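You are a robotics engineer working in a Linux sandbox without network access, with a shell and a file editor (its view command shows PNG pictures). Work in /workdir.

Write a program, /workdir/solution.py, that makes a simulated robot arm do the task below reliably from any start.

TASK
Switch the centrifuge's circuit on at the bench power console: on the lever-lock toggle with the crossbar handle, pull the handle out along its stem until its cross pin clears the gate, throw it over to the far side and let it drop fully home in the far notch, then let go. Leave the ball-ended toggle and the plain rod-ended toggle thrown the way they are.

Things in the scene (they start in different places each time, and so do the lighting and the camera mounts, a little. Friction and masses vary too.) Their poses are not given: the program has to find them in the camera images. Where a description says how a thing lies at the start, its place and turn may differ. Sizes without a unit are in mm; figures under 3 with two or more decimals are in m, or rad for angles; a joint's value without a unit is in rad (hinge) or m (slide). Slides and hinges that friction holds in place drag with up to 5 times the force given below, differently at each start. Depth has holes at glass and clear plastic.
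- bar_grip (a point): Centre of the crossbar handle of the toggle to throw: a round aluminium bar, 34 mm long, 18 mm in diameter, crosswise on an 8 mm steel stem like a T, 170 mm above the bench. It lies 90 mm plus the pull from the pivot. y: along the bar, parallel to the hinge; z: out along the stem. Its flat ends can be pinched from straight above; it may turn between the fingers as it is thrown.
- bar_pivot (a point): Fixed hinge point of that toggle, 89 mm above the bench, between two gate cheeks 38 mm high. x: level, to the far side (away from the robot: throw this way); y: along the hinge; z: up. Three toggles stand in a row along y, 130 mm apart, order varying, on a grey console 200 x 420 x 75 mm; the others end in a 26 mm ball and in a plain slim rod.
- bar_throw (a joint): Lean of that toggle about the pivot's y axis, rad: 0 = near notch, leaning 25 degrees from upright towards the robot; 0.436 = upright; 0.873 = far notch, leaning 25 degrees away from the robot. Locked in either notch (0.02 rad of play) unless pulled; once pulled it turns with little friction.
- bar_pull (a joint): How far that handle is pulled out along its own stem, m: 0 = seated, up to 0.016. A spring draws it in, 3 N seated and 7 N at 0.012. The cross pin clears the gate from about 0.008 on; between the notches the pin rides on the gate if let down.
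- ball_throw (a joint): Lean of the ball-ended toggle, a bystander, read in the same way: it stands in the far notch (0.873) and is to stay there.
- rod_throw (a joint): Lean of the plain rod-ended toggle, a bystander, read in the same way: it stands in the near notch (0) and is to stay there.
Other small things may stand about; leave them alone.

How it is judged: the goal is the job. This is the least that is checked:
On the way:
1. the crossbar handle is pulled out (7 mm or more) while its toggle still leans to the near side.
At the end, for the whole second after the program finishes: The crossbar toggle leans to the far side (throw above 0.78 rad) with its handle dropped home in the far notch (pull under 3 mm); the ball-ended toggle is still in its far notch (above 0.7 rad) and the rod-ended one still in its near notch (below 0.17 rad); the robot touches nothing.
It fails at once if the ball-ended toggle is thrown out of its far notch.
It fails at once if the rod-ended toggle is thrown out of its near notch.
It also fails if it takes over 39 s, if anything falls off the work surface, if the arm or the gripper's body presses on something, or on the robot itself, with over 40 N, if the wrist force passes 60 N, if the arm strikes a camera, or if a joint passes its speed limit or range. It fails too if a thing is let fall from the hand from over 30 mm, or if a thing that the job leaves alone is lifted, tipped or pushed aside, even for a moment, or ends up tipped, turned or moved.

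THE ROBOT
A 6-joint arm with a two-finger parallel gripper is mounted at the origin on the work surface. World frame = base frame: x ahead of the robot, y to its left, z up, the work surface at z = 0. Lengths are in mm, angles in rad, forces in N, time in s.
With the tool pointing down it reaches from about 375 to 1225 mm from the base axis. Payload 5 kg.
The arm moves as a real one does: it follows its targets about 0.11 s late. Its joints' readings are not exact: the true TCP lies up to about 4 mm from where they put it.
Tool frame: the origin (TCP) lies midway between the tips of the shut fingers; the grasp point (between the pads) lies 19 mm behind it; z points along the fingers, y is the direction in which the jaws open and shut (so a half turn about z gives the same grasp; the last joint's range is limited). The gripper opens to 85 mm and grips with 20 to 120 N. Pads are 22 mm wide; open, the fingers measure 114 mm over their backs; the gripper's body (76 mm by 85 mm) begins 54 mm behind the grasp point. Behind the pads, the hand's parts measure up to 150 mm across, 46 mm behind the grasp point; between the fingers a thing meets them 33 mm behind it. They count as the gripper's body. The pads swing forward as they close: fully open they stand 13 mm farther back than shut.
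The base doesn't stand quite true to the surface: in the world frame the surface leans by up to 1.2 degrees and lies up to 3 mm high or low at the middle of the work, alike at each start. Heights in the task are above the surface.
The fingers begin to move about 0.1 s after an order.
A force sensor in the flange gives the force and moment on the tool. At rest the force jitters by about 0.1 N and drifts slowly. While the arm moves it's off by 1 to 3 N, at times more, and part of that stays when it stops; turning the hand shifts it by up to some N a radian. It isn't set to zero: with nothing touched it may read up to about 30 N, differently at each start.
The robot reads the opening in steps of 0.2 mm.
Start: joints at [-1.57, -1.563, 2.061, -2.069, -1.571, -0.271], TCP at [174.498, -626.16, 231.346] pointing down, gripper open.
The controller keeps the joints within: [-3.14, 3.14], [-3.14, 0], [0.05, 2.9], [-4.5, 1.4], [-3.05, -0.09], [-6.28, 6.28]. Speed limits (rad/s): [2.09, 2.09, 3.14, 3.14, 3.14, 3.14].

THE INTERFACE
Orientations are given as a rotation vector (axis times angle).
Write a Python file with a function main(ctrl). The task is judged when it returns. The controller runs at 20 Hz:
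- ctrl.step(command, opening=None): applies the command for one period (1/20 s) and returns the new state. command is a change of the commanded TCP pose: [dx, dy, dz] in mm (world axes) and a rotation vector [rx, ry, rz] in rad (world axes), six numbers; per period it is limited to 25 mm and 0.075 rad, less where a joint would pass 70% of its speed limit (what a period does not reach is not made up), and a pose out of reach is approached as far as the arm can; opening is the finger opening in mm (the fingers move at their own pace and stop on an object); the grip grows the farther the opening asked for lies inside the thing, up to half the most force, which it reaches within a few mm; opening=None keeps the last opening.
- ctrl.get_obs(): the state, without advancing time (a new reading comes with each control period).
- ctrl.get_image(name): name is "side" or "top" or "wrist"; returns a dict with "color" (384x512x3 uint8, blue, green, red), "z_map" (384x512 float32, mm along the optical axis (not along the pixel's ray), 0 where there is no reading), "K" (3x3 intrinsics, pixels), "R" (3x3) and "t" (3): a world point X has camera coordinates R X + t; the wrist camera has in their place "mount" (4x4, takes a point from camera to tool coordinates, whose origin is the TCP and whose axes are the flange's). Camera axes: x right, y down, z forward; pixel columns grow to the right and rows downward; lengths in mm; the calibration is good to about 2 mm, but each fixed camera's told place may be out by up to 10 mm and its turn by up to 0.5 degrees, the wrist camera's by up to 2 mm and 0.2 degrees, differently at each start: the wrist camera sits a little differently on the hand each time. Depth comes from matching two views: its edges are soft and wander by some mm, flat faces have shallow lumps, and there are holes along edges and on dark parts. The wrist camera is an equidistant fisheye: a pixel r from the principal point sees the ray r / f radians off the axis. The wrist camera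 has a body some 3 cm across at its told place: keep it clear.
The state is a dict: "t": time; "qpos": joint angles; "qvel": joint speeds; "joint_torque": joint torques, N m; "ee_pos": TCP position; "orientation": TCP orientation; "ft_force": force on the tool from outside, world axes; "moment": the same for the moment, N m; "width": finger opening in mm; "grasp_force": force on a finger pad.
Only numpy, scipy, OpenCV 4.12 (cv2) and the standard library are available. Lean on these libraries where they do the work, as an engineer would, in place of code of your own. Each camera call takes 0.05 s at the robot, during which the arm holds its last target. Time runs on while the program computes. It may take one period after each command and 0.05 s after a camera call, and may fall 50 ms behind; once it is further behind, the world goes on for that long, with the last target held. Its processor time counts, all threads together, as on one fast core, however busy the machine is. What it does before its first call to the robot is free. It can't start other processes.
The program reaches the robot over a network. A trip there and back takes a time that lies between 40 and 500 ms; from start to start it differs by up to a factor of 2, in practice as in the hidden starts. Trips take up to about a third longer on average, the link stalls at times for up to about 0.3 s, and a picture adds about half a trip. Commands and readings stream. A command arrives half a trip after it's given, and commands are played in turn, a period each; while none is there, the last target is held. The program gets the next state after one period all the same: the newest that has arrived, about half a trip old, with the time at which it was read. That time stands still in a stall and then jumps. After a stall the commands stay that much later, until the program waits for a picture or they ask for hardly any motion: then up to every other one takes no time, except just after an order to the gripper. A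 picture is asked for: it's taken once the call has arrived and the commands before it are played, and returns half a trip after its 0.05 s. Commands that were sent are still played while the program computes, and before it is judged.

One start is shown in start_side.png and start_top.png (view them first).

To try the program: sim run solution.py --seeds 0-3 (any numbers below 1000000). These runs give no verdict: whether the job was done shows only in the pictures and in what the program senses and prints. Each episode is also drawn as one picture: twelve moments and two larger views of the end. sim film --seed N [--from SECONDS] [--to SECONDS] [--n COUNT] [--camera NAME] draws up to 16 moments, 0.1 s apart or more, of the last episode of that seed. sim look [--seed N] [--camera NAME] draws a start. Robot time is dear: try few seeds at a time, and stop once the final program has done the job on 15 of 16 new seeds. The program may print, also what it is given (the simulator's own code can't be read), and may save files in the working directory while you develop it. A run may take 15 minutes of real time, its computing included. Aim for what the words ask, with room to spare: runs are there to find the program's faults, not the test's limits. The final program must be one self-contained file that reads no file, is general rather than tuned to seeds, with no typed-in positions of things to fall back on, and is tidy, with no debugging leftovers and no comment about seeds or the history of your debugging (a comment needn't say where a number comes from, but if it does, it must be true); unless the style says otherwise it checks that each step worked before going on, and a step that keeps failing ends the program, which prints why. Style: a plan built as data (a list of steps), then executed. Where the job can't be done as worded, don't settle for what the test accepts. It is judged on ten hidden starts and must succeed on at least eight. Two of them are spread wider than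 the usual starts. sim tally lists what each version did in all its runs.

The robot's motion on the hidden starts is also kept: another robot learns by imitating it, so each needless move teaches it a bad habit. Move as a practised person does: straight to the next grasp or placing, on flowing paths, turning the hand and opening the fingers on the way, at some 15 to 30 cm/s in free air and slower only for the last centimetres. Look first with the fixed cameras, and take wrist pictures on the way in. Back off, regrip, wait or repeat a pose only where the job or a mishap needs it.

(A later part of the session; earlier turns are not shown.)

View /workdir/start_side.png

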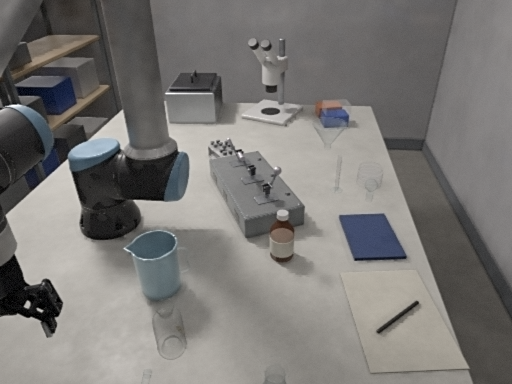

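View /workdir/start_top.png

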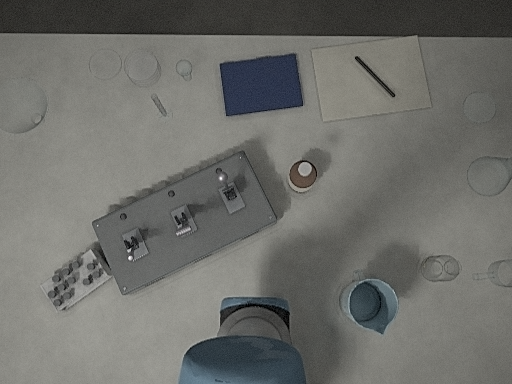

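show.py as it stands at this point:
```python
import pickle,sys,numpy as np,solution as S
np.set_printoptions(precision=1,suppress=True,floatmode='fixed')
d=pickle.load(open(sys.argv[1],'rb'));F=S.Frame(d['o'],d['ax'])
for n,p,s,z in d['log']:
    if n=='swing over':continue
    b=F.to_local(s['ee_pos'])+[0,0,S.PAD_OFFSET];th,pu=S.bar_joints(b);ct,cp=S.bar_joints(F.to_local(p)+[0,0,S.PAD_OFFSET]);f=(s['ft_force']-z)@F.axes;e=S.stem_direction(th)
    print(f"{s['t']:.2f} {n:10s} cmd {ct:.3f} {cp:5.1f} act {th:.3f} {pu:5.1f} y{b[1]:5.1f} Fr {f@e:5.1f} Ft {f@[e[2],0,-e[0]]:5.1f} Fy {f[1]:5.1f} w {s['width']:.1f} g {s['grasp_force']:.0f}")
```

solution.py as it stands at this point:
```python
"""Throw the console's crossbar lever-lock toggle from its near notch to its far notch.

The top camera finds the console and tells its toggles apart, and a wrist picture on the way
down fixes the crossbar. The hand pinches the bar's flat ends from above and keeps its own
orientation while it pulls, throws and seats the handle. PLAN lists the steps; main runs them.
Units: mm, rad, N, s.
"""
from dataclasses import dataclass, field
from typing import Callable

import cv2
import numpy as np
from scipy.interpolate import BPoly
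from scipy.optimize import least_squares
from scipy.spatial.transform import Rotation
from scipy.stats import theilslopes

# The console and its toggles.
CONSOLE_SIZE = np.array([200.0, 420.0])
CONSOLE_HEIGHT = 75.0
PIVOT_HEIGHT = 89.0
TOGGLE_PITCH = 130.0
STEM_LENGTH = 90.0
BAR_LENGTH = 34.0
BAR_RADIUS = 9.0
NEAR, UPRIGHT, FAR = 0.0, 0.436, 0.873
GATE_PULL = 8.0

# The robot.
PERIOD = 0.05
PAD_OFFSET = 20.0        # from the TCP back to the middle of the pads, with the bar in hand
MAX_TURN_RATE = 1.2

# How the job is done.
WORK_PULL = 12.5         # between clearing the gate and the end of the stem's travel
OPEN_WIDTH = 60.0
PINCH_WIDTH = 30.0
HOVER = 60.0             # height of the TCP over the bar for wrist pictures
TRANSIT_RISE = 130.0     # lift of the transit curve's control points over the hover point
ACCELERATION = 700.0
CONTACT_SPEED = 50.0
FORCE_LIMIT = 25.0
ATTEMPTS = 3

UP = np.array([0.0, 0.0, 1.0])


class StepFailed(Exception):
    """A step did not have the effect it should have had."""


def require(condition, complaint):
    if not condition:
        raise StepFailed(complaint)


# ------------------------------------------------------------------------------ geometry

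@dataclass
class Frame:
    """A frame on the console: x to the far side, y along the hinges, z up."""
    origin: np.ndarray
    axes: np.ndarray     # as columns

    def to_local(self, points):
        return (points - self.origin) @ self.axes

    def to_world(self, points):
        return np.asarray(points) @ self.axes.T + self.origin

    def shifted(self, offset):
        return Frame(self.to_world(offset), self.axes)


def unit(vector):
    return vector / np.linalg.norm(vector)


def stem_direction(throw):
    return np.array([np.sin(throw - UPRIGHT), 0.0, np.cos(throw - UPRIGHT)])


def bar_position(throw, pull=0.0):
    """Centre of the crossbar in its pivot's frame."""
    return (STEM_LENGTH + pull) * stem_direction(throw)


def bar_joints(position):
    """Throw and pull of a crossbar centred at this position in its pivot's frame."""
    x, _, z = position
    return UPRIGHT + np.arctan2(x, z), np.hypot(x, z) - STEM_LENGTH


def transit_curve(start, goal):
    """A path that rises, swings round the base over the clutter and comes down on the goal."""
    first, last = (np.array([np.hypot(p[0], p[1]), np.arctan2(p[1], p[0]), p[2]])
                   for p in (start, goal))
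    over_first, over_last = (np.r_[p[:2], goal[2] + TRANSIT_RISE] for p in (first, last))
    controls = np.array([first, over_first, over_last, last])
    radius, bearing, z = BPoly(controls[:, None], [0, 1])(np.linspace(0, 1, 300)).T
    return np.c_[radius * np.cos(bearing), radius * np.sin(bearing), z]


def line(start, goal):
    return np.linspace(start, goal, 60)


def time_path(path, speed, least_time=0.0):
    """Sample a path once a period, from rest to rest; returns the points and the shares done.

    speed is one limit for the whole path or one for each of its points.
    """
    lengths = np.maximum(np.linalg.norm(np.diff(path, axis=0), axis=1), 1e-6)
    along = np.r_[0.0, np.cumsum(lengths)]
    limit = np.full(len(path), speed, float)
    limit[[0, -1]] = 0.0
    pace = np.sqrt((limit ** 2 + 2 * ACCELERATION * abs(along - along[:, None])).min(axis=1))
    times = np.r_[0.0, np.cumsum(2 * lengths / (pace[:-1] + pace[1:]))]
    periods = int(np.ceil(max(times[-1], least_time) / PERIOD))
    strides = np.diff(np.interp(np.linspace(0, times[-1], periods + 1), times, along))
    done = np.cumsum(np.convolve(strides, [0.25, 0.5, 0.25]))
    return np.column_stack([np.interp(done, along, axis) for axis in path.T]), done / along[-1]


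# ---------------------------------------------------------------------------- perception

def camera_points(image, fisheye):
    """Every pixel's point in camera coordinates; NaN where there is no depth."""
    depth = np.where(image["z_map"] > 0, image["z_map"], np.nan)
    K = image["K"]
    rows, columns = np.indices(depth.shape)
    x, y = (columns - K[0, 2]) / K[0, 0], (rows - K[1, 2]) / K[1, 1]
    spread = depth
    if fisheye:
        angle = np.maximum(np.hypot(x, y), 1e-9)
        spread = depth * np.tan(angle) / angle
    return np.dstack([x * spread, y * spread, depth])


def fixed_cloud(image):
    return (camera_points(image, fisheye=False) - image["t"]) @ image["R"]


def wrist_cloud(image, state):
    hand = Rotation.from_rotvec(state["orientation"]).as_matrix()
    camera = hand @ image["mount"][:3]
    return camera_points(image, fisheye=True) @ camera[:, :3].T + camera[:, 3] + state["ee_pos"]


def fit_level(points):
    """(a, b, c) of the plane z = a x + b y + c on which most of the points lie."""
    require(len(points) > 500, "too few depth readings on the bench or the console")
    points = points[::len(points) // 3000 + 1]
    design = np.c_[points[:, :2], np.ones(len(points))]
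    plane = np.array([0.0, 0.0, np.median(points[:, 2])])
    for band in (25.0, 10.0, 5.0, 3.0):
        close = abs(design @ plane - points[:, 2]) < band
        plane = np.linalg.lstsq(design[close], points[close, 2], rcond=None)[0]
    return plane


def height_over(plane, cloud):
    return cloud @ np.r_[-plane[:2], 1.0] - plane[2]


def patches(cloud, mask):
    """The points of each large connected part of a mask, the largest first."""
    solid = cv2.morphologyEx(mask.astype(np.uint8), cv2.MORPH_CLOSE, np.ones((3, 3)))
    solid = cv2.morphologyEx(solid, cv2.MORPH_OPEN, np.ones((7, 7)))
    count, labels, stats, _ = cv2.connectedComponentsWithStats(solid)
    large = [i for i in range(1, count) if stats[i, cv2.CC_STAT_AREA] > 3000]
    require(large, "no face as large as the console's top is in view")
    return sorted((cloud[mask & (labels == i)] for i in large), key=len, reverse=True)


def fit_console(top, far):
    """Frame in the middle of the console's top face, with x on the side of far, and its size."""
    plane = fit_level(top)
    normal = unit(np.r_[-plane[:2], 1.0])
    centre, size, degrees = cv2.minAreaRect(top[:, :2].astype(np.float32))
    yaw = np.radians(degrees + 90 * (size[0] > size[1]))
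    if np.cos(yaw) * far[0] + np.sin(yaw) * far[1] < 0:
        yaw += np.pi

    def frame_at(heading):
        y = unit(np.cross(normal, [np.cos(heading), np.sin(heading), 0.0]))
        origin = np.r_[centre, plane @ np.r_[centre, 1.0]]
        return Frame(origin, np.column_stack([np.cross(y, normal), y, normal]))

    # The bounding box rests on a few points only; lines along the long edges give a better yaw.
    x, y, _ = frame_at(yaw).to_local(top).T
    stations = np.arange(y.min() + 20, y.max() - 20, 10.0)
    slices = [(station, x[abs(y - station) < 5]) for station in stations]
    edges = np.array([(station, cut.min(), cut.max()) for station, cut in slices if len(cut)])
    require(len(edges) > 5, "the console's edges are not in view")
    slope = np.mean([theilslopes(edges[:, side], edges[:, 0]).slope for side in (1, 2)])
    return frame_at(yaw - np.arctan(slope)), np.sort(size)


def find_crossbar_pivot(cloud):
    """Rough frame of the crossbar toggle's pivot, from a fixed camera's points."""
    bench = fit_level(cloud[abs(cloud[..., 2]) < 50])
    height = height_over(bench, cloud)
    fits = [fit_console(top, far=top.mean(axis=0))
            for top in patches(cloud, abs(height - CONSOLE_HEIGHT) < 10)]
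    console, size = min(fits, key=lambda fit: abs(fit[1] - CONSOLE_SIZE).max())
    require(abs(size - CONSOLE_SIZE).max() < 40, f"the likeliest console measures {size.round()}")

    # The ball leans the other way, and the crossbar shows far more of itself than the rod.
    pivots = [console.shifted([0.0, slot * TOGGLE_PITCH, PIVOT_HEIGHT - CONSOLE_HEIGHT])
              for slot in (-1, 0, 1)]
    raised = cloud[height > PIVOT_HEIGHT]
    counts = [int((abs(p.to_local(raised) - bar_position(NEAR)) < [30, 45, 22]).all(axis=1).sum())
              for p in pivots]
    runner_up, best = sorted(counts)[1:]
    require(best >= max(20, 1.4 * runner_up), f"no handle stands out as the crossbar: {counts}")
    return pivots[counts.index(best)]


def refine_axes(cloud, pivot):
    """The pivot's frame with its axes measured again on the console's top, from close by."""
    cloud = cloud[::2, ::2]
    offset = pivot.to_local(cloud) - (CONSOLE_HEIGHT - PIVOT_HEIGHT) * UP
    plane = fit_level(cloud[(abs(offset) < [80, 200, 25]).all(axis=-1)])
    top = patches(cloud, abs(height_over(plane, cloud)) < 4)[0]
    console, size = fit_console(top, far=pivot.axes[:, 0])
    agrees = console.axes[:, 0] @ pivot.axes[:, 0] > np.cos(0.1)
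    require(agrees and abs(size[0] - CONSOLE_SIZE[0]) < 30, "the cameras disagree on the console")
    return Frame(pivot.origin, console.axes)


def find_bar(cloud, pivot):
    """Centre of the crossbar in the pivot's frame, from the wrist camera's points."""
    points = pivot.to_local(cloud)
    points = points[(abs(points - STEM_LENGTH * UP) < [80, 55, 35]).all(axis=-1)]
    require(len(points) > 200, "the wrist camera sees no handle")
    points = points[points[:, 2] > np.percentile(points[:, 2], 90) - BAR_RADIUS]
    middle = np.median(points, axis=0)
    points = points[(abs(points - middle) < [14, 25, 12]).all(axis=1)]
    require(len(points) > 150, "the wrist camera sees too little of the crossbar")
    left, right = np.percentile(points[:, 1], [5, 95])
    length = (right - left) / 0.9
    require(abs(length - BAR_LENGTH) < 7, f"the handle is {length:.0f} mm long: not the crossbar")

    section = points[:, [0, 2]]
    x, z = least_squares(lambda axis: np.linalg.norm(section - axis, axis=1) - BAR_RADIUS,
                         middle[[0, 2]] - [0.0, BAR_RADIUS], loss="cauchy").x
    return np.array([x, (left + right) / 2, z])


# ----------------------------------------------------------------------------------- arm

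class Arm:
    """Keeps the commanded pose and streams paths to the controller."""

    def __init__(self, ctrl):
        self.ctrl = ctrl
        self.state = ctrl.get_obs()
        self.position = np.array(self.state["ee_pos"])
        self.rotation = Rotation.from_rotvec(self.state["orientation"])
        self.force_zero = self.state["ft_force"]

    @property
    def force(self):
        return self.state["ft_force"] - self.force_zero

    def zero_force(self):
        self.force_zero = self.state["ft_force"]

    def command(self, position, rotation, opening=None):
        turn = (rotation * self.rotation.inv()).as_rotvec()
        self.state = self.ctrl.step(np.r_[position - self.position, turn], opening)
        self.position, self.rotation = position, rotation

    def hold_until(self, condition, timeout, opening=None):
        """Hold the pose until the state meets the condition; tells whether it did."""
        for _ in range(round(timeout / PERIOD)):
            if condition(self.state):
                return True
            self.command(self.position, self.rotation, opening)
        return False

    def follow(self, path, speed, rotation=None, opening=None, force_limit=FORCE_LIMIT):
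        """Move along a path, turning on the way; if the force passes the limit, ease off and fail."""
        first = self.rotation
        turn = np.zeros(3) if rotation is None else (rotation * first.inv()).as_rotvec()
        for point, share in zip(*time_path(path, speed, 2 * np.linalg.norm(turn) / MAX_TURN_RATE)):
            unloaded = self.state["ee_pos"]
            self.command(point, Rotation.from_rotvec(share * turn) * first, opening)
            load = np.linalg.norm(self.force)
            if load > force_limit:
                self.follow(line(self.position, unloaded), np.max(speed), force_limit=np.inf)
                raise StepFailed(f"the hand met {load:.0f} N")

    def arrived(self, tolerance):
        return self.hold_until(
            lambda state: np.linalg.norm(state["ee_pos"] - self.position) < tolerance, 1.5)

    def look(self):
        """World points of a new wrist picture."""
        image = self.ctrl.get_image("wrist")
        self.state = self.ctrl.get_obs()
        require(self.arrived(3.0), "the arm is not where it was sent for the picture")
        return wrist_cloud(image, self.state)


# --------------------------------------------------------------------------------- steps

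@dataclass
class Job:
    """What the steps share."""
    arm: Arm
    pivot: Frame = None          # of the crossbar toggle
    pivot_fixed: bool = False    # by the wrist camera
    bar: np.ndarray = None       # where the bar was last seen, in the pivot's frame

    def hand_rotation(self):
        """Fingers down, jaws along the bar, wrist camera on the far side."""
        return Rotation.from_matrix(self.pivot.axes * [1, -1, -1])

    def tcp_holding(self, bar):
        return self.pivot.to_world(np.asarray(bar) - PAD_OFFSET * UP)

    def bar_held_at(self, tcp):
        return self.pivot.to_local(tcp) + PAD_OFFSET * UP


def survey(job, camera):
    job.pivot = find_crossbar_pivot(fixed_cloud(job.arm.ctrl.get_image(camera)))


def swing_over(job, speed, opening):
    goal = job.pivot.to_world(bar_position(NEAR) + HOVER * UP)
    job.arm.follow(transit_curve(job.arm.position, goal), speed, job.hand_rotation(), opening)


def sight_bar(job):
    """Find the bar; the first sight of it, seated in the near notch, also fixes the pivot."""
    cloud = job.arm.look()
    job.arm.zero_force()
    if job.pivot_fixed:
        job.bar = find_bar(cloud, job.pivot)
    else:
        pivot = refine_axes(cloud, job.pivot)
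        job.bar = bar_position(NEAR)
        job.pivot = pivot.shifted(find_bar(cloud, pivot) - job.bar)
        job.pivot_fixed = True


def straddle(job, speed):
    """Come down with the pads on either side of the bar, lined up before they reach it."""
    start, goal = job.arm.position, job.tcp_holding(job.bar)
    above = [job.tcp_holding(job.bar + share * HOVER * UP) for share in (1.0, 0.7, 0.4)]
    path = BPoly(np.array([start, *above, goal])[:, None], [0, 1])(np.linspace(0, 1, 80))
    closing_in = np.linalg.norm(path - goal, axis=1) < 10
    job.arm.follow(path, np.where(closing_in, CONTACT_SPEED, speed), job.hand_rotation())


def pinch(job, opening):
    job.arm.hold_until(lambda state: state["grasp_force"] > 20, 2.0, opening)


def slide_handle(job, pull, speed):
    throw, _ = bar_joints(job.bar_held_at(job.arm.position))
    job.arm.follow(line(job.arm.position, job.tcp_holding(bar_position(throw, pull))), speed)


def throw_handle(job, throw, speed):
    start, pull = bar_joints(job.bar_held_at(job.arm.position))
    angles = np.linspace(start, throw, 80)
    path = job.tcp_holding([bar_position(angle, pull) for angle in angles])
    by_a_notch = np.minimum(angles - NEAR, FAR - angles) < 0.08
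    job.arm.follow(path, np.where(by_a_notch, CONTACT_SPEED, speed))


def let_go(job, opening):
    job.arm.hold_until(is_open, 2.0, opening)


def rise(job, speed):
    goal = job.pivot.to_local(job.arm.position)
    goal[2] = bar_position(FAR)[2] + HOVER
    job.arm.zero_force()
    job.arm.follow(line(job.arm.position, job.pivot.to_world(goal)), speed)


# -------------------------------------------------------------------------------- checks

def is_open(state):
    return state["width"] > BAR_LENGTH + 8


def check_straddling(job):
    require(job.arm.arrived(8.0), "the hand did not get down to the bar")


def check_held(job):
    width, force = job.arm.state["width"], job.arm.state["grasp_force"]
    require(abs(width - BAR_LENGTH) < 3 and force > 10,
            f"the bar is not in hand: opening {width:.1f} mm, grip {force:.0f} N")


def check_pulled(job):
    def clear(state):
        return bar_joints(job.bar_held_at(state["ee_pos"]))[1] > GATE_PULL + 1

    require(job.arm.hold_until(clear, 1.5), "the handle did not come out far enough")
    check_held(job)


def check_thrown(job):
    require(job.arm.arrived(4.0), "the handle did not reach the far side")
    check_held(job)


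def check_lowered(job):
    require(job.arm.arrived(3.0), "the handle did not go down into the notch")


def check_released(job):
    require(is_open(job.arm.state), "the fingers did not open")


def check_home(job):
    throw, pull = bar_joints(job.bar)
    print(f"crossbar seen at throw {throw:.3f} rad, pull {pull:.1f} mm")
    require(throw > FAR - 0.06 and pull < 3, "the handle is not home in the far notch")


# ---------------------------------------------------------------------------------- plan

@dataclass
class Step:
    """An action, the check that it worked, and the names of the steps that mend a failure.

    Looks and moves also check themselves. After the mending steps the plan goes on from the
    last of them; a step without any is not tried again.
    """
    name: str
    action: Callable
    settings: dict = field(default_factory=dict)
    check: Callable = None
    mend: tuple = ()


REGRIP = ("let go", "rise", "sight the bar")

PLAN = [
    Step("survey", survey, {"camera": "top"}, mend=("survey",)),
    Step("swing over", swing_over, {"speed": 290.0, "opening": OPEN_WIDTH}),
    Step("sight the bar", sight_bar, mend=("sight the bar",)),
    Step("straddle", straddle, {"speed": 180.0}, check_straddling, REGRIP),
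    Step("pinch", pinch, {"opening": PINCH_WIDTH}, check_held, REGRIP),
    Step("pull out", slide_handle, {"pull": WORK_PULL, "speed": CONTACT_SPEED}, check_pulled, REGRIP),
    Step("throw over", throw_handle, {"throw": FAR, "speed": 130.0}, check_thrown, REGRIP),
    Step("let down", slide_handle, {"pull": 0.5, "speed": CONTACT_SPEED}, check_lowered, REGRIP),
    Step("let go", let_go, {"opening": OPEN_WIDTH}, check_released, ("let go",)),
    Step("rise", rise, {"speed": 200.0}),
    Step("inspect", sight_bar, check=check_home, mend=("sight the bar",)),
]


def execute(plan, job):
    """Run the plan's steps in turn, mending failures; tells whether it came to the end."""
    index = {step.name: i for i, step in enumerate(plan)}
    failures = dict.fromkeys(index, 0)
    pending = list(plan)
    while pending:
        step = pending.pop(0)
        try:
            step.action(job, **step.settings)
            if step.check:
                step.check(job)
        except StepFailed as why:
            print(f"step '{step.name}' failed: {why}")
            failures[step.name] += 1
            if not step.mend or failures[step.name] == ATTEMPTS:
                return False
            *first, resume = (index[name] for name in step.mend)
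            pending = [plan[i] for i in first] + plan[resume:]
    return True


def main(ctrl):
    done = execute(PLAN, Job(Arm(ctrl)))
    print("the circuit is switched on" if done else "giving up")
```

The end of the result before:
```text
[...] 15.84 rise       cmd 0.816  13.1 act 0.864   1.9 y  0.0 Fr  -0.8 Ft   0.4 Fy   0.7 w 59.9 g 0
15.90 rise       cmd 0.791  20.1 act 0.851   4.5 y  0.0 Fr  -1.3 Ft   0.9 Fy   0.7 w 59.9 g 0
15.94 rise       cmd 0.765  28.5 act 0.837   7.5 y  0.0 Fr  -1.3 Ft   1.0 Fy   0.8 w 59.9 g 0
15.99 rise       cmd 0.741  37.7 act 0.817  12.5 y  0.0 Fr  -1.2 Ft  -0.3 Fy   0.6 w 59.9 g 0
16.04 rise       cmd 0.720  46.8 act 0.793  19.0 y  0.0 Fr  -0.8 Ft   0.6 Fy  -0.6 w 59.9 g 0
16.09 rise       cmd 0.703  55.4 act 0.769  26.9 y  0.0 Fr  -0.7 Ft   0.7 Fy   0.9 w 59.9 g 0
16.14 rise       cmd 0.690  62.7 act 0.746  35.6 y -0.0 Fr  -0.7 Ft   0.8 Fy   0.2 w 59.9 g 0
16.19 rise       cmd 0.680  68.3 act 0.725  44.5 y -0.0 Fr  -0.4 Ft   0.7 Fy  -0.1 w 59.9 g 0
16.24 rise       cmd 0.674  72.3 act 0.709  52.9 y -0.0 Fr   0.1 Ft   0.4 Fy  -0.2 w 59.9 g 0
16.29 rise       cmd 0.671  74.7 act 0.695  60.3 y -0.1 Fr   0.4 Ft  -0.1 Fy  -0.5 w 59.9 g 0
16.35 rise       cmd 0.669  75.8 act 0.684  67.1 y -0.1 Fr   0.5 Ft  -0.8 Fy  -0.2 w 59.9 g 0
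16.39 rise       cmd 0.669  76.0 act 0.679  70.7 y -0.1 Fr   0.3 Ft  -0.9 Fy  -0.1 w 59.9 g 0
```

```bash
cd /workdir; cat > off2.py <<'E'
import pickle,glob,sys,cv2,numpy as np,solution as S
np.set_printoptions(precision=2,suppress=True)
rows=[]
for f in sorted(glob.glob('data/r_*')):
    d=pickle.load(open(f,'rb'));F=S.Frame(d['o'],d['ax']);print(f);row=[]
    for n,w,o in d['ims'][1:]:
        c=S.wrist_cloud(w,o);b=S.find_bar(c,F);L=F.to_local(c);k=(abs(L-[0,0,-14])<[130,60,5]).all(-1)
        prev=[s for _,_,s,_ in d['log'] if s['t']<o['t']][-1]
        print('  t %.2f prev %.2f'%(o['t'],prev['t']),'bar',b,'top z',np.median(L[k][:,2]).round(2),'over top',(b[2]-np.median(L[k][:,2])).round(2),'edges',np.percentile(L[k][:,0],[.3,99.7]))
        row.append(w['color'])
    rows.append(np.hstack(row[:2]))
cv2.imwrite('pics/a.png',np.vstack(rows[:3]))
E
python3 off2.py; python3 show.py data/r_14231.pkl | grep -v -e straddle -e rise | awk 'NR%2==0'
```

View /workdir/pics/film_11_1.png

View /workdir/pics/a.png

```text
data/r_11487.pkl
  t 4.39 prev 4.21 bar [-38.01  -0.    81.58] top z -12.5 over top 94.08 edges [-95.62  96.37]
  t 9.01 prev 8.88 bar [37.22 -0.75 85.33] top z -9.54 over top 94.87 edges [-96.55  98.38]
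  t 9.12 prev 8.88 bar [37.27 -0.82 83.94] top z -10.55 over top 94.48 edges [-95.99  97.94]
  t 12.82 prev 12.68 bar [38.95 -0.72 84.54] top z -9.54 over top 94.07 edges [-97.2   98.39]
  t 12.94 prev 12.68 bar [39.14 -0.8  82.99] top z -10.58 over top 93.57 edges [-96.19  98.34]
  t 16.58 prev 16.39 bar [38.99 -0.83 83.42] top z -10.19 over top 93.62 edges [-95.33  98.07]
data/r_14231.pkl
  t 3.97 prev 3.80 bar [-38.01  -0.    81.58] top z -13.12 over top 94.7 edges [-96.2   97.04]
  t 8.59 prev 8.47 bar [37.26 -1.09 85.16] top z -9.9 over top 95.06 edges [-95.93  99.14]
5.02 pinch      cmd -0.000   0.0 act 0.003   0.8 y  0.1 Fr   0.7 Ft   0.2 Fy  -0.3 w 59.9 g 0
5.12 pinch      cmd -0.000   0.0 act -0.000   0.1 y  0.0 Fr   0.6 Ft   0.5 Fy   0.0 w 55.3 g 0
5.22 pinch      cmd -0.000   0.0 act -0.000   0.0 y  0.0 Fr   0.8 Ft   0.6 Fy   0.2 w 40.6 g 0
5.32 pull out   cmd -0.000   0.2 act 0.007   0.6 y -1.0 Fr   8.7 Ft  -1.4 Fy  -9.9 w 33.1 g 65
5.42 pull out   cmd -0.000   2.9 act 0.007   0.6 y -1.0 Fr   5.8 Ft  -0.6 Fy -10.6 w 33.1 g 64
5.52 pull out   cmd -0.000   7.4 act 0.005   1.7 y -0.9 Fr  -3.8 Ft   0.6 Fy -13.1 w 33.1 g 64
5.62 pull out   cmd -0.000  11.4 act 0.004   5.1 y -0.8 Fr  -5.3 Ft   0.0 Fy -12.2 w 33.1 g 63
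5.72 pull out   cmd -0.000  12.5 act 0.004   9.2 y -0.8 Fr  -6.8 Ft  -0.3 Fy -12.2 w 33.1 g 63
5.82 throw over cmd 0.012  12.5 act 0.004  11.9 y -0.7 Fr  -7.5 Ft  -0.0 Fy -12.2 w 33.1 g 63
5.92 throw over cmd 0.054  12.5 act 0.007  12.5 y -0.6 Fr  -7.7 Ft  -2.4 Fy -12.5 w 33.1 g 63
6.02 throw over cmd 0.114  12.5 act 0.029  12.5 y -0.6 Fr  -7.4 Ft  -5.6 Fy -13.1 w 33.1 g 63
6.12 throw over cmd 0.220  12.5 act 0.071  12.4 y -0.5 Fr  -7.2 Ft  -8.4 Fy -13.8 w 33.1 g 63
6.22 throw over cmd 0.343  12.5 act 0.149  12.1 y -0.4 Fr  -6.1 Ft  -8.6 Fy -12.9 w 33.1 g 63
6.32 throw over cmd 0.468  12.5 act 0.261  12.0 y -0.4 Fr  -7.0 Ft  -8.7 Fy -12.2 w 33.1 g 63
6.42 throw over cmd 0.592  12.5 act 0.394  11.9 y -0.5 Fr  -6.4 Ft  -7.1 Fy -12.0 w 33.1 g 63
6.52 throw over cmd 0.712  12.5 act 0.508  11.8 y -0.5 Fr  -6.5 Ft  -8.6 Fy -12.7 w 33.1 g 62
6.62 throw over cmd 0.793  12.5 act 0.631  11.7 y -0.5 Fr  -6.8 Ft  -7.9 Fy -11.9 w 33.1 g 62
6.72 throw over cmd 0.842  12.5 act 0.735  11.8 y -0.6 Fr  -6.6 Ft  -8.6 Fy -13.2 w 33.1 g 62
6.82 throw over cmd 0.871  12.5 act 0.804  11.8 y -0.6 Fr  -7.3 Ft  -6.9 Fy -12.3 w 33.1 g 62
6.92 throw over cmd 0.873  12.5 act 0.847  11.8 y -0.6 Fr  -6.9 Ft  -7.9 Fy -12.3 w 33.1 g 62
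7.02 let down   cmd 0.873  11.5 act 0.864  11.8 y -0.6 Fr  -6.0 Ft  -7.9 Fy -13.2 w 33.1 g 62
7.12 let down   cmd 0.873   7.6 act 0.867  11.5 y -0.6 Fr  -5.8 Ft  -8.6 Fy -12.4 w 33.1 g 63
7.22 let down   cmd 0.873   3.2 act 0.868   9.3 y -0.7 Fr  -5.1 Ft  -8.4 Fy -12.8 w 33.1 g 63
7.32 let down   cmd 0.873   0.7 act 0.868   5.5 y -0.7 Fr  -3.7 Ft  -8.8 Fy -13.6 w 33.1 g 63
7.42 let down   cmd 0.873   0.5 act 0.868   2.0 y -0.7 Fr  -3.3 Ft  -8.1 Fy -13.9 w 33.1 g 63
7.52 let go     cmd 0.873   0.5 act 0.872   1.6 y -1.0 Fr   9.5 Ft -10.0 Fy  -8.8 w 33.1 g 64
7.62 let go     cmd 0.873   0.5 act 0.873   1.2 y -0.8 Fr  -3.5 Ft   0.4 Fy  -3.1 w 37.7 g 2
```

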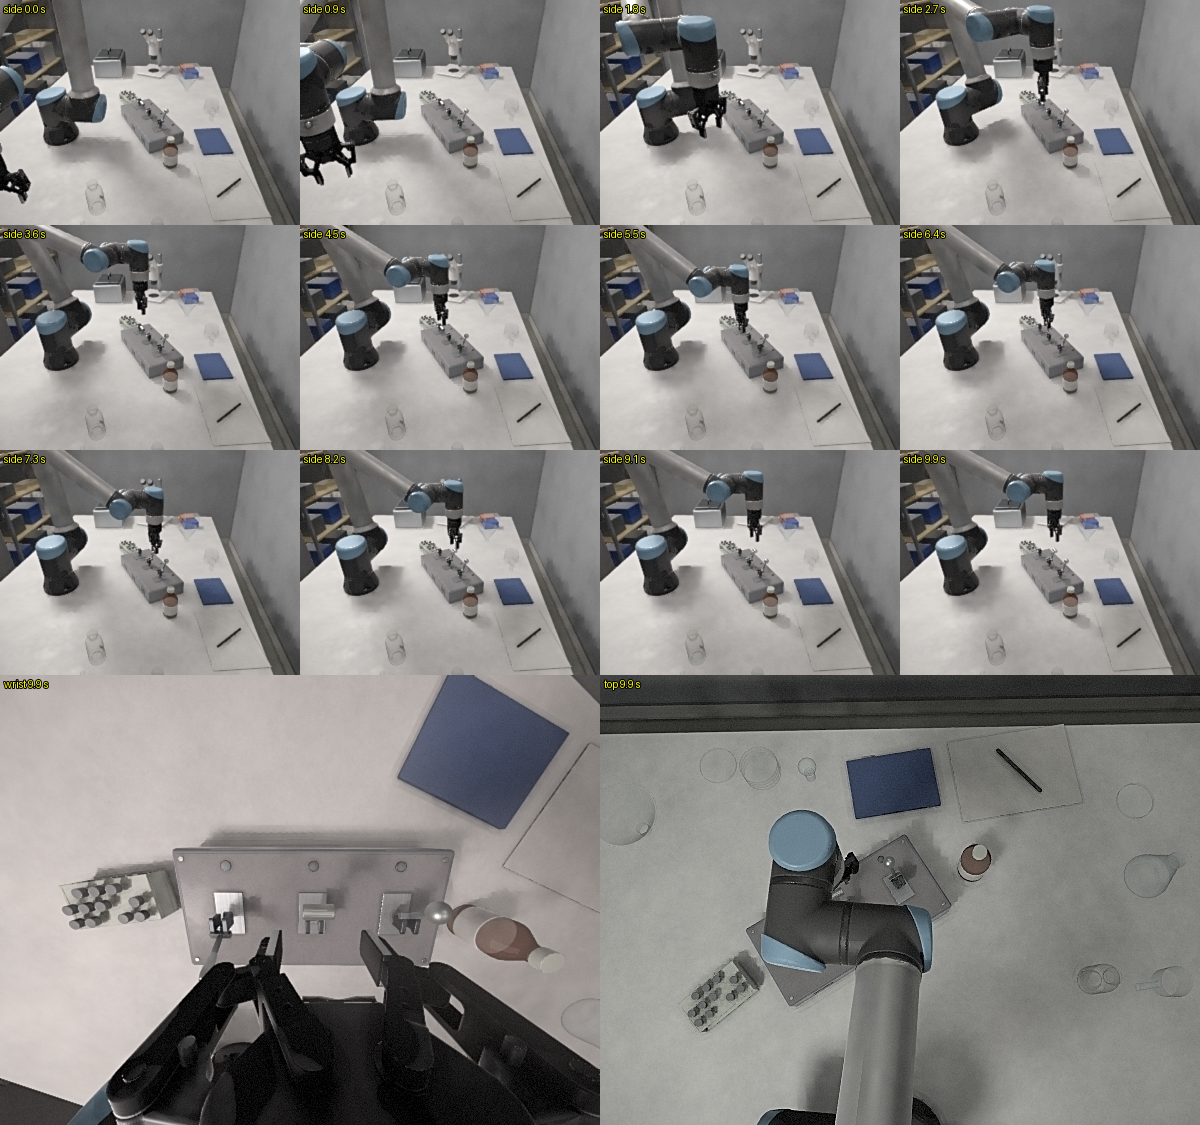

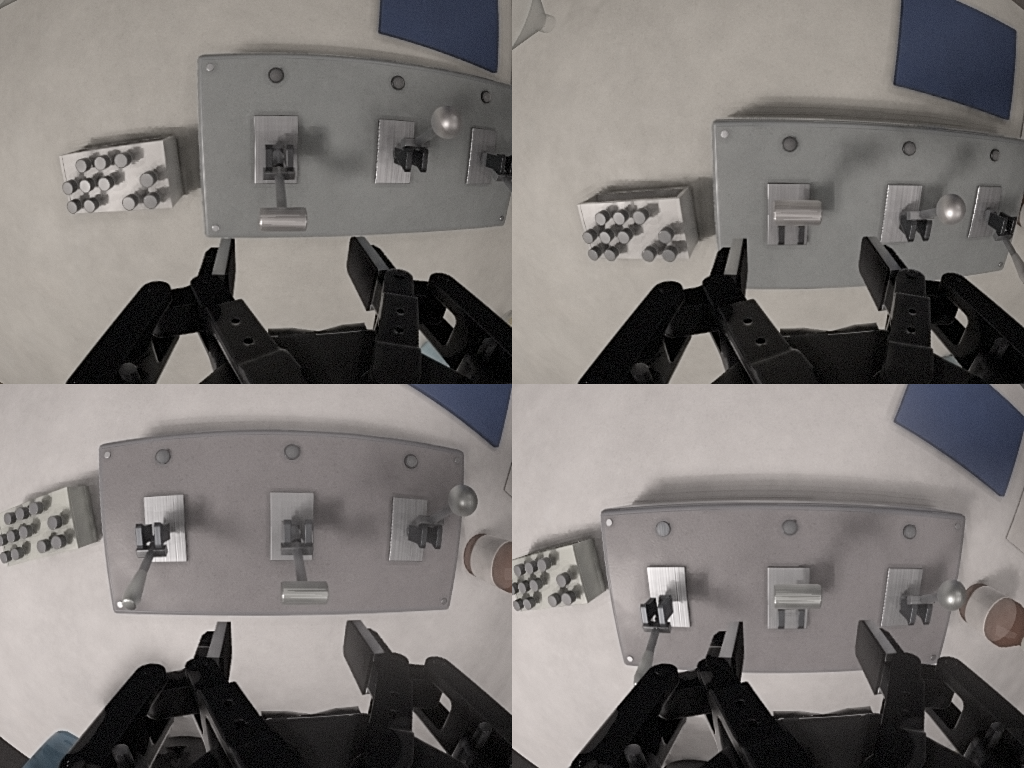

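```bash
cd /workdir; cat > edit.py <<'E'
s=open('solution.py').read()
def rep(a,b):
    global s
    assert s.count(a)==1,a
    s=s.replace(a,b)
def between(a,b,new):
    global s
    i=s.index(a);j=s.index(b,i);s=s[:i]+new+s[j:]
rep("MAX_TURN_RATE = 1.2\n","MAX_TURN_RATE = 1.2\nSIDE_STIFFNESS = 15.0    # N/mm, an upper estimate for the fingers holding the bar\nYIELD_SHARE = 0.35       # of the sideways misfit that is taken up in one period\n")
rep("WORK_PULL = 12.5         # between clearing the gate and the end of the stem's travel\n",
    "WORK_PULL = 13.5         # between clearing the gate and the end of the stem's travel\n"
    "OVERTHROW = 0.025        # makes up for the hand's give as the bar drags round in the pads\n")
rep('''def refine_axes(cloud, pivot):''','''def points_round_toggle(cloud, pivot):
    """The points near a toggle that lie at about the height of the console's top."""
    offset = pivot.to_local(cloud) - (CONSOLE_HEIGHT - PIVOT_HEIGHT) * UP
    return cloud[(abs(offset) < [80, 200, 25]).all(axis=-1)]


def height_over_console(cloud, pivot):
    """How high the pivot seems to stand over the console's top in this picture."""
    return height_over(fit_level(points_round_toggle(cloud[::2, ::2], pivot)), pivot.origin)


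def refine_axes(cloud, pivot):''')
rep('''    offset = pivot.to_local(cloud) - (CONSOLE_HEIGHT - PIVOT_HEIGHT) * UP
    plane = fit_level(cloud[(abs(offset) < [80, 200, 25]).all(axis=-1)])
''','''    plane = fit_level(points_round_toggle(cloud, pivot))
''')
between("    def follow(self","    def arrived",'''    def yielded(self, point, axis):
        """The point, moved along the axis towards where the hand would feel no load along it."""
        relaxed = self.state["ee_pos"] + self.force / SIDE_STIFFNESS
        eased = self.position + YIELD_SHARE * (relaxed - self.position)
        return point + axis * (axis @ (eased - point))

    def follow(self, path, speed, rotation=None, opening=None, yield_axis=None, guarded=True):
        """Move along a path, turning on the way; under too much force, ease off and fail."""
        first = self.rotation
        turn = np.zeros(3) if rotation is None else (rotation * first.inv()).as_rotvec()
        for point, share in zip(*time_path(path, speed, 2 * np.linalg.norm(turn) / MAX_TURN_RATE)):
            before = self.state["ee_pos"]
            if yield_axis is not None:
                point = self.yielded(point, yield_axis)
            self.command(point, Rotation.from_rotvec(share * turn) * first, opening)
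            load = np.linalg.norm(self.force)
            if guarded and load > FORCE_LIMIT:
                self.follow(line(self.position, before), np.max(speed), guarded=False)
                raise StepFailed(f"the hand met {load:.0f} N")

''')
rep("FORCE_LIMIT = 25.0","FORCE_LIMIT = 32.0")
rep('''    pivot_fixed: bool = False    # by the wrist camera
''','''    pivot_height: float = None   # over the console, in the wrist picture that fixed the pivot
''')
between("def sight_bar(job)","def straddle",'''def fix_pivot(job):
    """Place the pivot from a close look at the bar, seated in the near notch."""
    cloud = job.arm.look()
    pivot = refine_axes(cloud, job.pivot)
    job.bar = bar_position(NEAR)
    job.pivot = pivot.shifted(find_bar(cloud, pivot) - job.bar)
    job.pivot_height = height_over_console(cloud, job.pivot)


def sight_bar(job):
    """Find the bar again, taking its height from the console: the arm may still be settling."""
    cloud = job.arm.look()
    height_error = job.pivot_height - height_over_console(cloud, job.pivot)
    job.bar = find_bar(cloud, job.pivot) - height_error * UP


''')
rep('''    closing_in = np.linalg.norm(path - goal, axis=1) < 10
''','''    closing_in = np.linalg.norm(path - goal, axis=1) < 10
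    job.arm.zero_force()
''')
rep('''    job.arm.follow(line(job.arm.position, job.tcp_holding(bar_position(throw, pull))), speed)
''','''    path = line(job.arm.position, job.tcp_holding(bar_position(throw, pull)))
    job.arm.follow(path, speed, yield_axis=job.hinge)
''')
rep("np.where(by_a_notch, CONTACT_SPEED, speed))","np.where(by_a_notch, CONTACT_SPEED, speed), yield_axis=job.hinge)")
rep('''    def hand_rotation(self):''','''    @property
    def hinge(self):
        return self.pivot.axes[:, 1]

    def hand_rotation(self):''')
between("def check_home","# -----------------------------------------------------------------------------","")
rep('''

# -------------------------------------------------------------------------------- checks''','''

def confirm_home(job):
    throw, pull = bar_joints(job.bar)
    print(f"crossbar seen at throw {throw:.3f} rad, pull {pull:.1f} mm")
    require(throw > FAR - 0.06 and pull < 3, "the handle is not home in the far notch")


# -------------------------------------------------------------------------------- checks''')
between("@dataclass\nclass Step:","def main",'''@dataclass
class Step:
    """An action, the check that it worked, and the step to go on from if it did not.

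    Looks and moves also check themselves. Without on_failure, a failure ends the program.
    """
    name: str
    action: Callable
    settings: dict = field(default_factory=dict)
    check: Callable = None
    on_failure: str = None


PLAN = [
    Step("survey", survey, {"camera": "top"}, on_failure="survey"),
    Step("swing over", swing_over, {"speed": 290.0, "opening": OPEN_WIDTH}),
    Step("fix the pivot", fix_pivot, on_failure="fix the pivot"),
    Step("straddle", straddle, {"speed": 180.0}, check_straddling, on_failure="let go"),
    Step("pinch", pinch, {"opening": PINCH_WIDTH}, check_held, on_failure="let go"),
    Step("pull out", slide_handle, {"pull": WORK_PULL, "speed": CONTACT_SPEED},
         check_pulled, on_failure="let go"),
    Step("throw over", throw_handle, {"throw": FAR + OVERTHROW, "speed": 130.0},
         check_thrown, on_failure="let go"),
    Step("let down", slide_handle, {"pull": 1.0, "speed": CONTACT_SPEED},
         check_lowered, on_failure="let go"),
    Step("let go", let_go, {"opening": OPEN_WIDTH}, check_released, on_failure="let go"),
    Step("rise", rise, {"speed": 200.0}),
    Step("sight the bar", sight_bar, on_failure="sight the bar"),
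    Step("confirm home", confirm_home, on_failure="straddle"),
]


def execute(plan, job):
    """Run the plan's steps in turn; tells whether it came to the end."""
    names = [step.name for step in plan]
    failures = dict.fromkeys(names, 0)
    current = 0
    while current < len(plan):
        step = plan[current]
        try:
            step.action(job, **step.settings)
            if step.check:
                step.check(job)
            current += 1
        except StepFailed as why:
            print(f"step '{step.name}' failed: {why}")
            failures[step.name] += 1
            if step.on_failure is None or failures[step.name] == ATTEMPTS:
                return False
            current = names.index(step.on_failure)
    return True


''')
open('solution.py','w').write(s)
E
grep -q OVERTHROW solution.py || python3 edit.py; python3 -c "import solution" && cat solution.py tail.txt > dev.py && sim run dev.py --seeds 1-3; python3 show.py data/r_14231.pkl | grep -v -e straddle -e rise
```

```text
seed 1: ran (9.92 s)
  peaks (forces smoothed over 0.04 s; joint_speed as a share of its limit): {'wrist_N': 14.15, 'joint_speed': 0.24}
  printed:
    crossbar seen at throw 0.892 rad, pull -0.2 mm
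    True
    data/r_14231.pkl
seed 2: ran (10.94 s)
  peaks (forces smoothed over 0.04 s; joint_speed as a share of its limit): {'wrist_N': 11.38, 'joint_speed': 0.24}
  printed:
    crossbar seen at throw 0.886 rad, pull -0.9 mm
    True
    data/r_24749.pkl
seed 3: ran (9.02 s, 0.05 s of it while the program computed)
  peaks (forces smoothed over 0.04 s; joint_speed as a share of its limit): {'wrist_N': 12.98, 'joint_speed': 0.21}
  printed:
    crossbar seen at throw 0.888 rad, pull -0.3 mm
    True
    data/r_3332.pkl
seed 1 drawn, picture: /workdir/pics/film_14_1.png
seed 2 drawn, picture: /workdir/pics/film_14_2.png
seed 3 drawn, picture: /workdir/pics/film_14_3.png
3 run
4.97 pinch      cmd -0.000   0.0 act 0.008   1.8 y  0.1 Fr   0.2 Ft  -0.5 Fy  -0.8 w 59.9 g 0
5.02 pinch      cmd -0.000   0.0 act 0.003   0.8 y  0.1 Fr   0.7 Ft   0.2 Fy  -0.3 w 59.9 g 0
5.07 pinch      cmd -0.000   0.0 act 0.001   0.3 y  0.1 Fr   0.6 Ft   0.0 Fy  -0.1 w 59.9 g 0
5.12 pinch      cmd -0.000   0.0 act -0.000   0.1 y  0.0 Fr   0.6 Ft   0.5 Fy   0.0 w 55.3 g 0
5.17 pinch      cmd -0.000   0.0 act -0.000   0.0 y  0.0 Fr   0.6 Ft   0.4 Fy   0.2 w 48.0 g 0
5.22 pinch      cmd -0.000   0.0 act -0.000   0.0 y  0.0 Fr   0.8 Ft   0.6 Fy   0.2 w 40.6 g 0
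5.27 pinch      cmd -0.000   0.0 act 0.003   0.3 y -0.6 Fr  18.1 Ft  -1.7 Fy -15.7 w 33.3 g 37
5.32 pull out   cmd -0.000   0.2 act 0.007   0.6 y -1.0 Fr   8.7 Ft  -1.4 Fy  -9.9 w 33.1 g 65
5.37 pull out   cmd -0.000   1.2 act 0.007   0.6 y -1.0 Fr   8.7 Ft  -0.9 Fy  -9.8 w 33.1 g 65
5.42 pull out   cmd -0.000   3.1 act 0.007   0.6 y -1.2 Fr   6.7 Ft  -0.4 Fy  -8.8 w 33.1 g 65
5.47 pull out   cmd 0.000   5.5 act 0.005   0.9 y -1.3 Fr  -3.6 Ft   0.2 Fy  -8.3 w 33.1 g 64
5.52 pull out   cmd -0.000   8.0 act 0.003   1.7 y -1.3 Fr  -4.0 Ft   1.0 Fy  -7.2 w 33.1 g 63
5.57 pull out   cmd 0.000  10.4 act 0.002   3.2 y -1.5 Fr  -4.9 Ft   2.0 Fy  -5.9 w 33.1 g 63
5.62 pull out   cmd -0.000  12.3 act 0.001   5.2 y -1.5 Fr  -5.5 Ft   0.7 Fy  -3.9 w 33.1 g 63
5.67 pull out   cmd -0.000  13.3 act 0.000   7.4 y -1.6 Fr  -6.3 Ft   0.9 Fy  -3.8 w 33.1 g 63
5.72 pull out   cmd -0.000  13.5 act 0.000   9.6 y -1.6 Fr  -7.1 Ft   0.5 Fy  -2.7 w 33.1 g 63
5.77 throw over cmd 0.002  13.5 act 0.000  11.3 y -1.7 Fr  -7.1 Ft   1.1 Fy  -2.3 w 33.1 g 63
5.82 throw over cmd 0.012  13.5 act 0.000  12.5 y -1.7 Fr  -7.8 Ft   0.7 Fy  -2.2 w 33.1 g 63
5.87 throw over cmd 0.031  13.5 act 0.000  13.0 y -1.7 Fr  -7.9 Ft   0.5 Fy  -2.4 w 33.1 g 63
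5.92 throw over cmd 0.054  13.5 act 0.003  13.2 y -1.6 Fr  -8.0 Ft  -1.6 Fy  -2.5 w 33.1 g 63
5.97 throw over cmd 0.080  13.5 act 0.011  13.2 y -1.6 Fr  -7.6 Ft  -3.5 Fy  -2.6 w 33.1 g 63
6.02 throw over cmd 0.113  13.5 act 0.025  13.1 y -1.5 Fr  -7.8 Ft  -5.2 Fy  -3.1 w 33.1 g 63
6.06 throw over cmd 0.160  13.5 act 0.040  13.1 y -1.5 Fr  -7.2 Ft  -7.3 Fy  -4.7 w 33.1 g 63
6.12 throw over cmd 0.218  13.5 act 0.067  12.9 y -1.5 Fr  -7.6 Ft  -9.2 Fy  -5.5 w 33.1 g 63
6.17 throw over cmd 0.280  13.5 act 0.101  12.9 y -1.5 Fr  -7.1 Ft  -9.5 Fy  -6.8 w 33.1 g 63
6.22 throw over cmd 0.343  13.5 act 0.145  12.8 y -1.6 Fr  -6.2 Ft  -8.5 Fy  -5.9 w 33.1 g 63
6.26 throw over cmd 0.405  13.5 act 0.190  12.7 y -1.6 Fr  -6.8 Ft  -8.3 Fy  -5.8 w 33.1 g 62
6.32 throw over cmd 0.467  13.5 act 0.258  12.7 y -1.7 Fr  -7.5 Ft  -8.8 Fy  -5.8 w 33.1 g 62
6.37 throw over cmd 0.529  13.5 act 0.319  12.6 y -1.8 Fr  -7.8 Ft  -8.8 Fy  -6.0 w 33.1 g 62
6.42 throw over cmd 0.592  13.5 act 0.392  12.5 y -1.9 Fr  -6.8 Ft  -7.2 Fy  -5.5 w 33.1 g 62
6.47 throw over cmd 0.654  13.5 act 0.444  12.5 y -1.9 Fr  -7.6 Ft  -8.4 Fy  -6.1 w 33.1 g 62
6.52 throw over cmd 0.712  13.5 act 0.506  12.4 y -2.0 Fr  -6.8 Ft  -8.8 Fy  -5.7 w 33.1 g 62
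6.57 throw over cmd 0.760  13.5 act 0.569  12.4 y -2.0 Fr  -6.9 Ft  -8.3 Fy  -4.7 w 33.1 g 62
6.62 throw over cmd 0.794  13.5 act 0.630  12.3 y -2.1 Fr  -7.2 Ft  -8.0 Fy  -4.6 w 33.1 g 62
6.67 throw over cmd 0.820  13.5 act 0.687  12.3 y -2.2 Fr  -6.3 Ft  -8.7 Fy  -4.9 w 33.1 g 62
6.72 throw over cmd 0.844  13.5 act 0.735  12.3 y -2.2 Fr  -7.1 Ft  -8.9 Fy  -5.5 w 33.1 g 62
6.77 throw over cmd 0.867  13.5 act 0.773  12.3 y -2.2 Fr  -6.6 Ft  -8.4 Fy  -5.1 w 33.1 g 62
6.82 throw over cmd 0.886  13.5 act 0.804  12.3 y -2.2 Fr  -7.6 Ft  -7.6 Fy  -4.1 w 33.1 g 62
6.87 throw over cmd 0.896  13.5 act 0.830  12.3 y -2.3 Fr  -6.6 Ft  -7.4 Fy  -4.1 w 33.1 g 62
6.92 throw over cmd 0.898  13.5 act 0.854  12.3 y -2.3 Fr  -7.5 Ft  -8.2 Fy  -3.7 w 33.1 g 62
6.97 throw over cmd 0.898  13.5 act 0.871  12.4 y -2.3 Fr  -6.2 Ft  -8.0 Fy  -3.8 w 33.1 g 62
7.02 let down   cmd 0.898  13.3 act 0.883  12.3 y -2.4 Fr  -6.5 Ft  -7.9 Fy  -4.4 w 33.1 g 62
7.07 let down   cmd 0.898  12.4 act 0.889  12.3 y -2.4 Fr  -6.9 Ft  -8.2 Fy  -4.5 w 33.1 g 62
7.12 let down   cmd 0.898  10.6 act 0.891  12.3 y -2.4 Fr  -6.7 Ft  -8.6 Fy  -3.7 w 33.1 g 62
7.17 let down   cmd 0.898   8.4 act 0.892  11.9 y -2.5 Fr  -6.5 Ft  -8.8 Fy  -3.3 w 33.1 g 62
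7.22 let down   cmd 0.898   6.1 act 0.893  11.1 y -2.5 Fr  -5.9 Ft  -8.7 Fy  -3.2 w 33.1 g 62
7.27 let down   cmd 0.898   3.9 act 0.893   9.7 y -2.5 Fr  -5.7 Ft  -9.1 Fy  -3.6 w 33.1 g 62
7.32 let down   cmd 0.898   2.1 act 0.893   7.7 y -2.5 Fr  -4.6 Ft  -9.4 Fy  -3.2 w 33.1 g 63
7.36 let down   cmd 0.898   1.2 act 0.893   6.0 y -2.6 Fr  -4.1 Ft  -9.6 Fy  -2.8 w 33.1 g 63
7.42 let down   cmd 0.898   1.0 act 0.893   3.6 y -2.6 Fr  -4.0 Ft  -8.6 Fy  -2.7 w 33.1 g 63
7.47 let go     cmd 0.898   1.0 act 0.893   2.0 y -2.6 Fr  -3.2 Ft  -8.4 Fy  -2.8 w 33.1 g 63
7.52 let go     cmd 0.898   1.0 act 0.895   1.6 y -2.8 Fr   8.7 Ft -10.2 Fy   1.5 w 33.1 g 64
7.56 let go     cmd 0.898   1.0 act 0.897   1.5 y -2.8 Fr  10.3 Ft -11.3 Fy   2.6 w 33.1 g 64
7.62 let go     cmd 0.898   1.0 act 0.897   1.3 y -2.8 Fr   0.1 Ft  -0.3 Fy   0.6 w 37.7 g 0
7.67 let go     cmd 0.898   1.0 act 0.898   1.1 y -2.7 Fr   0.4 Ft  -0.3 Fy  -0.2 w 45.1 g 0
```

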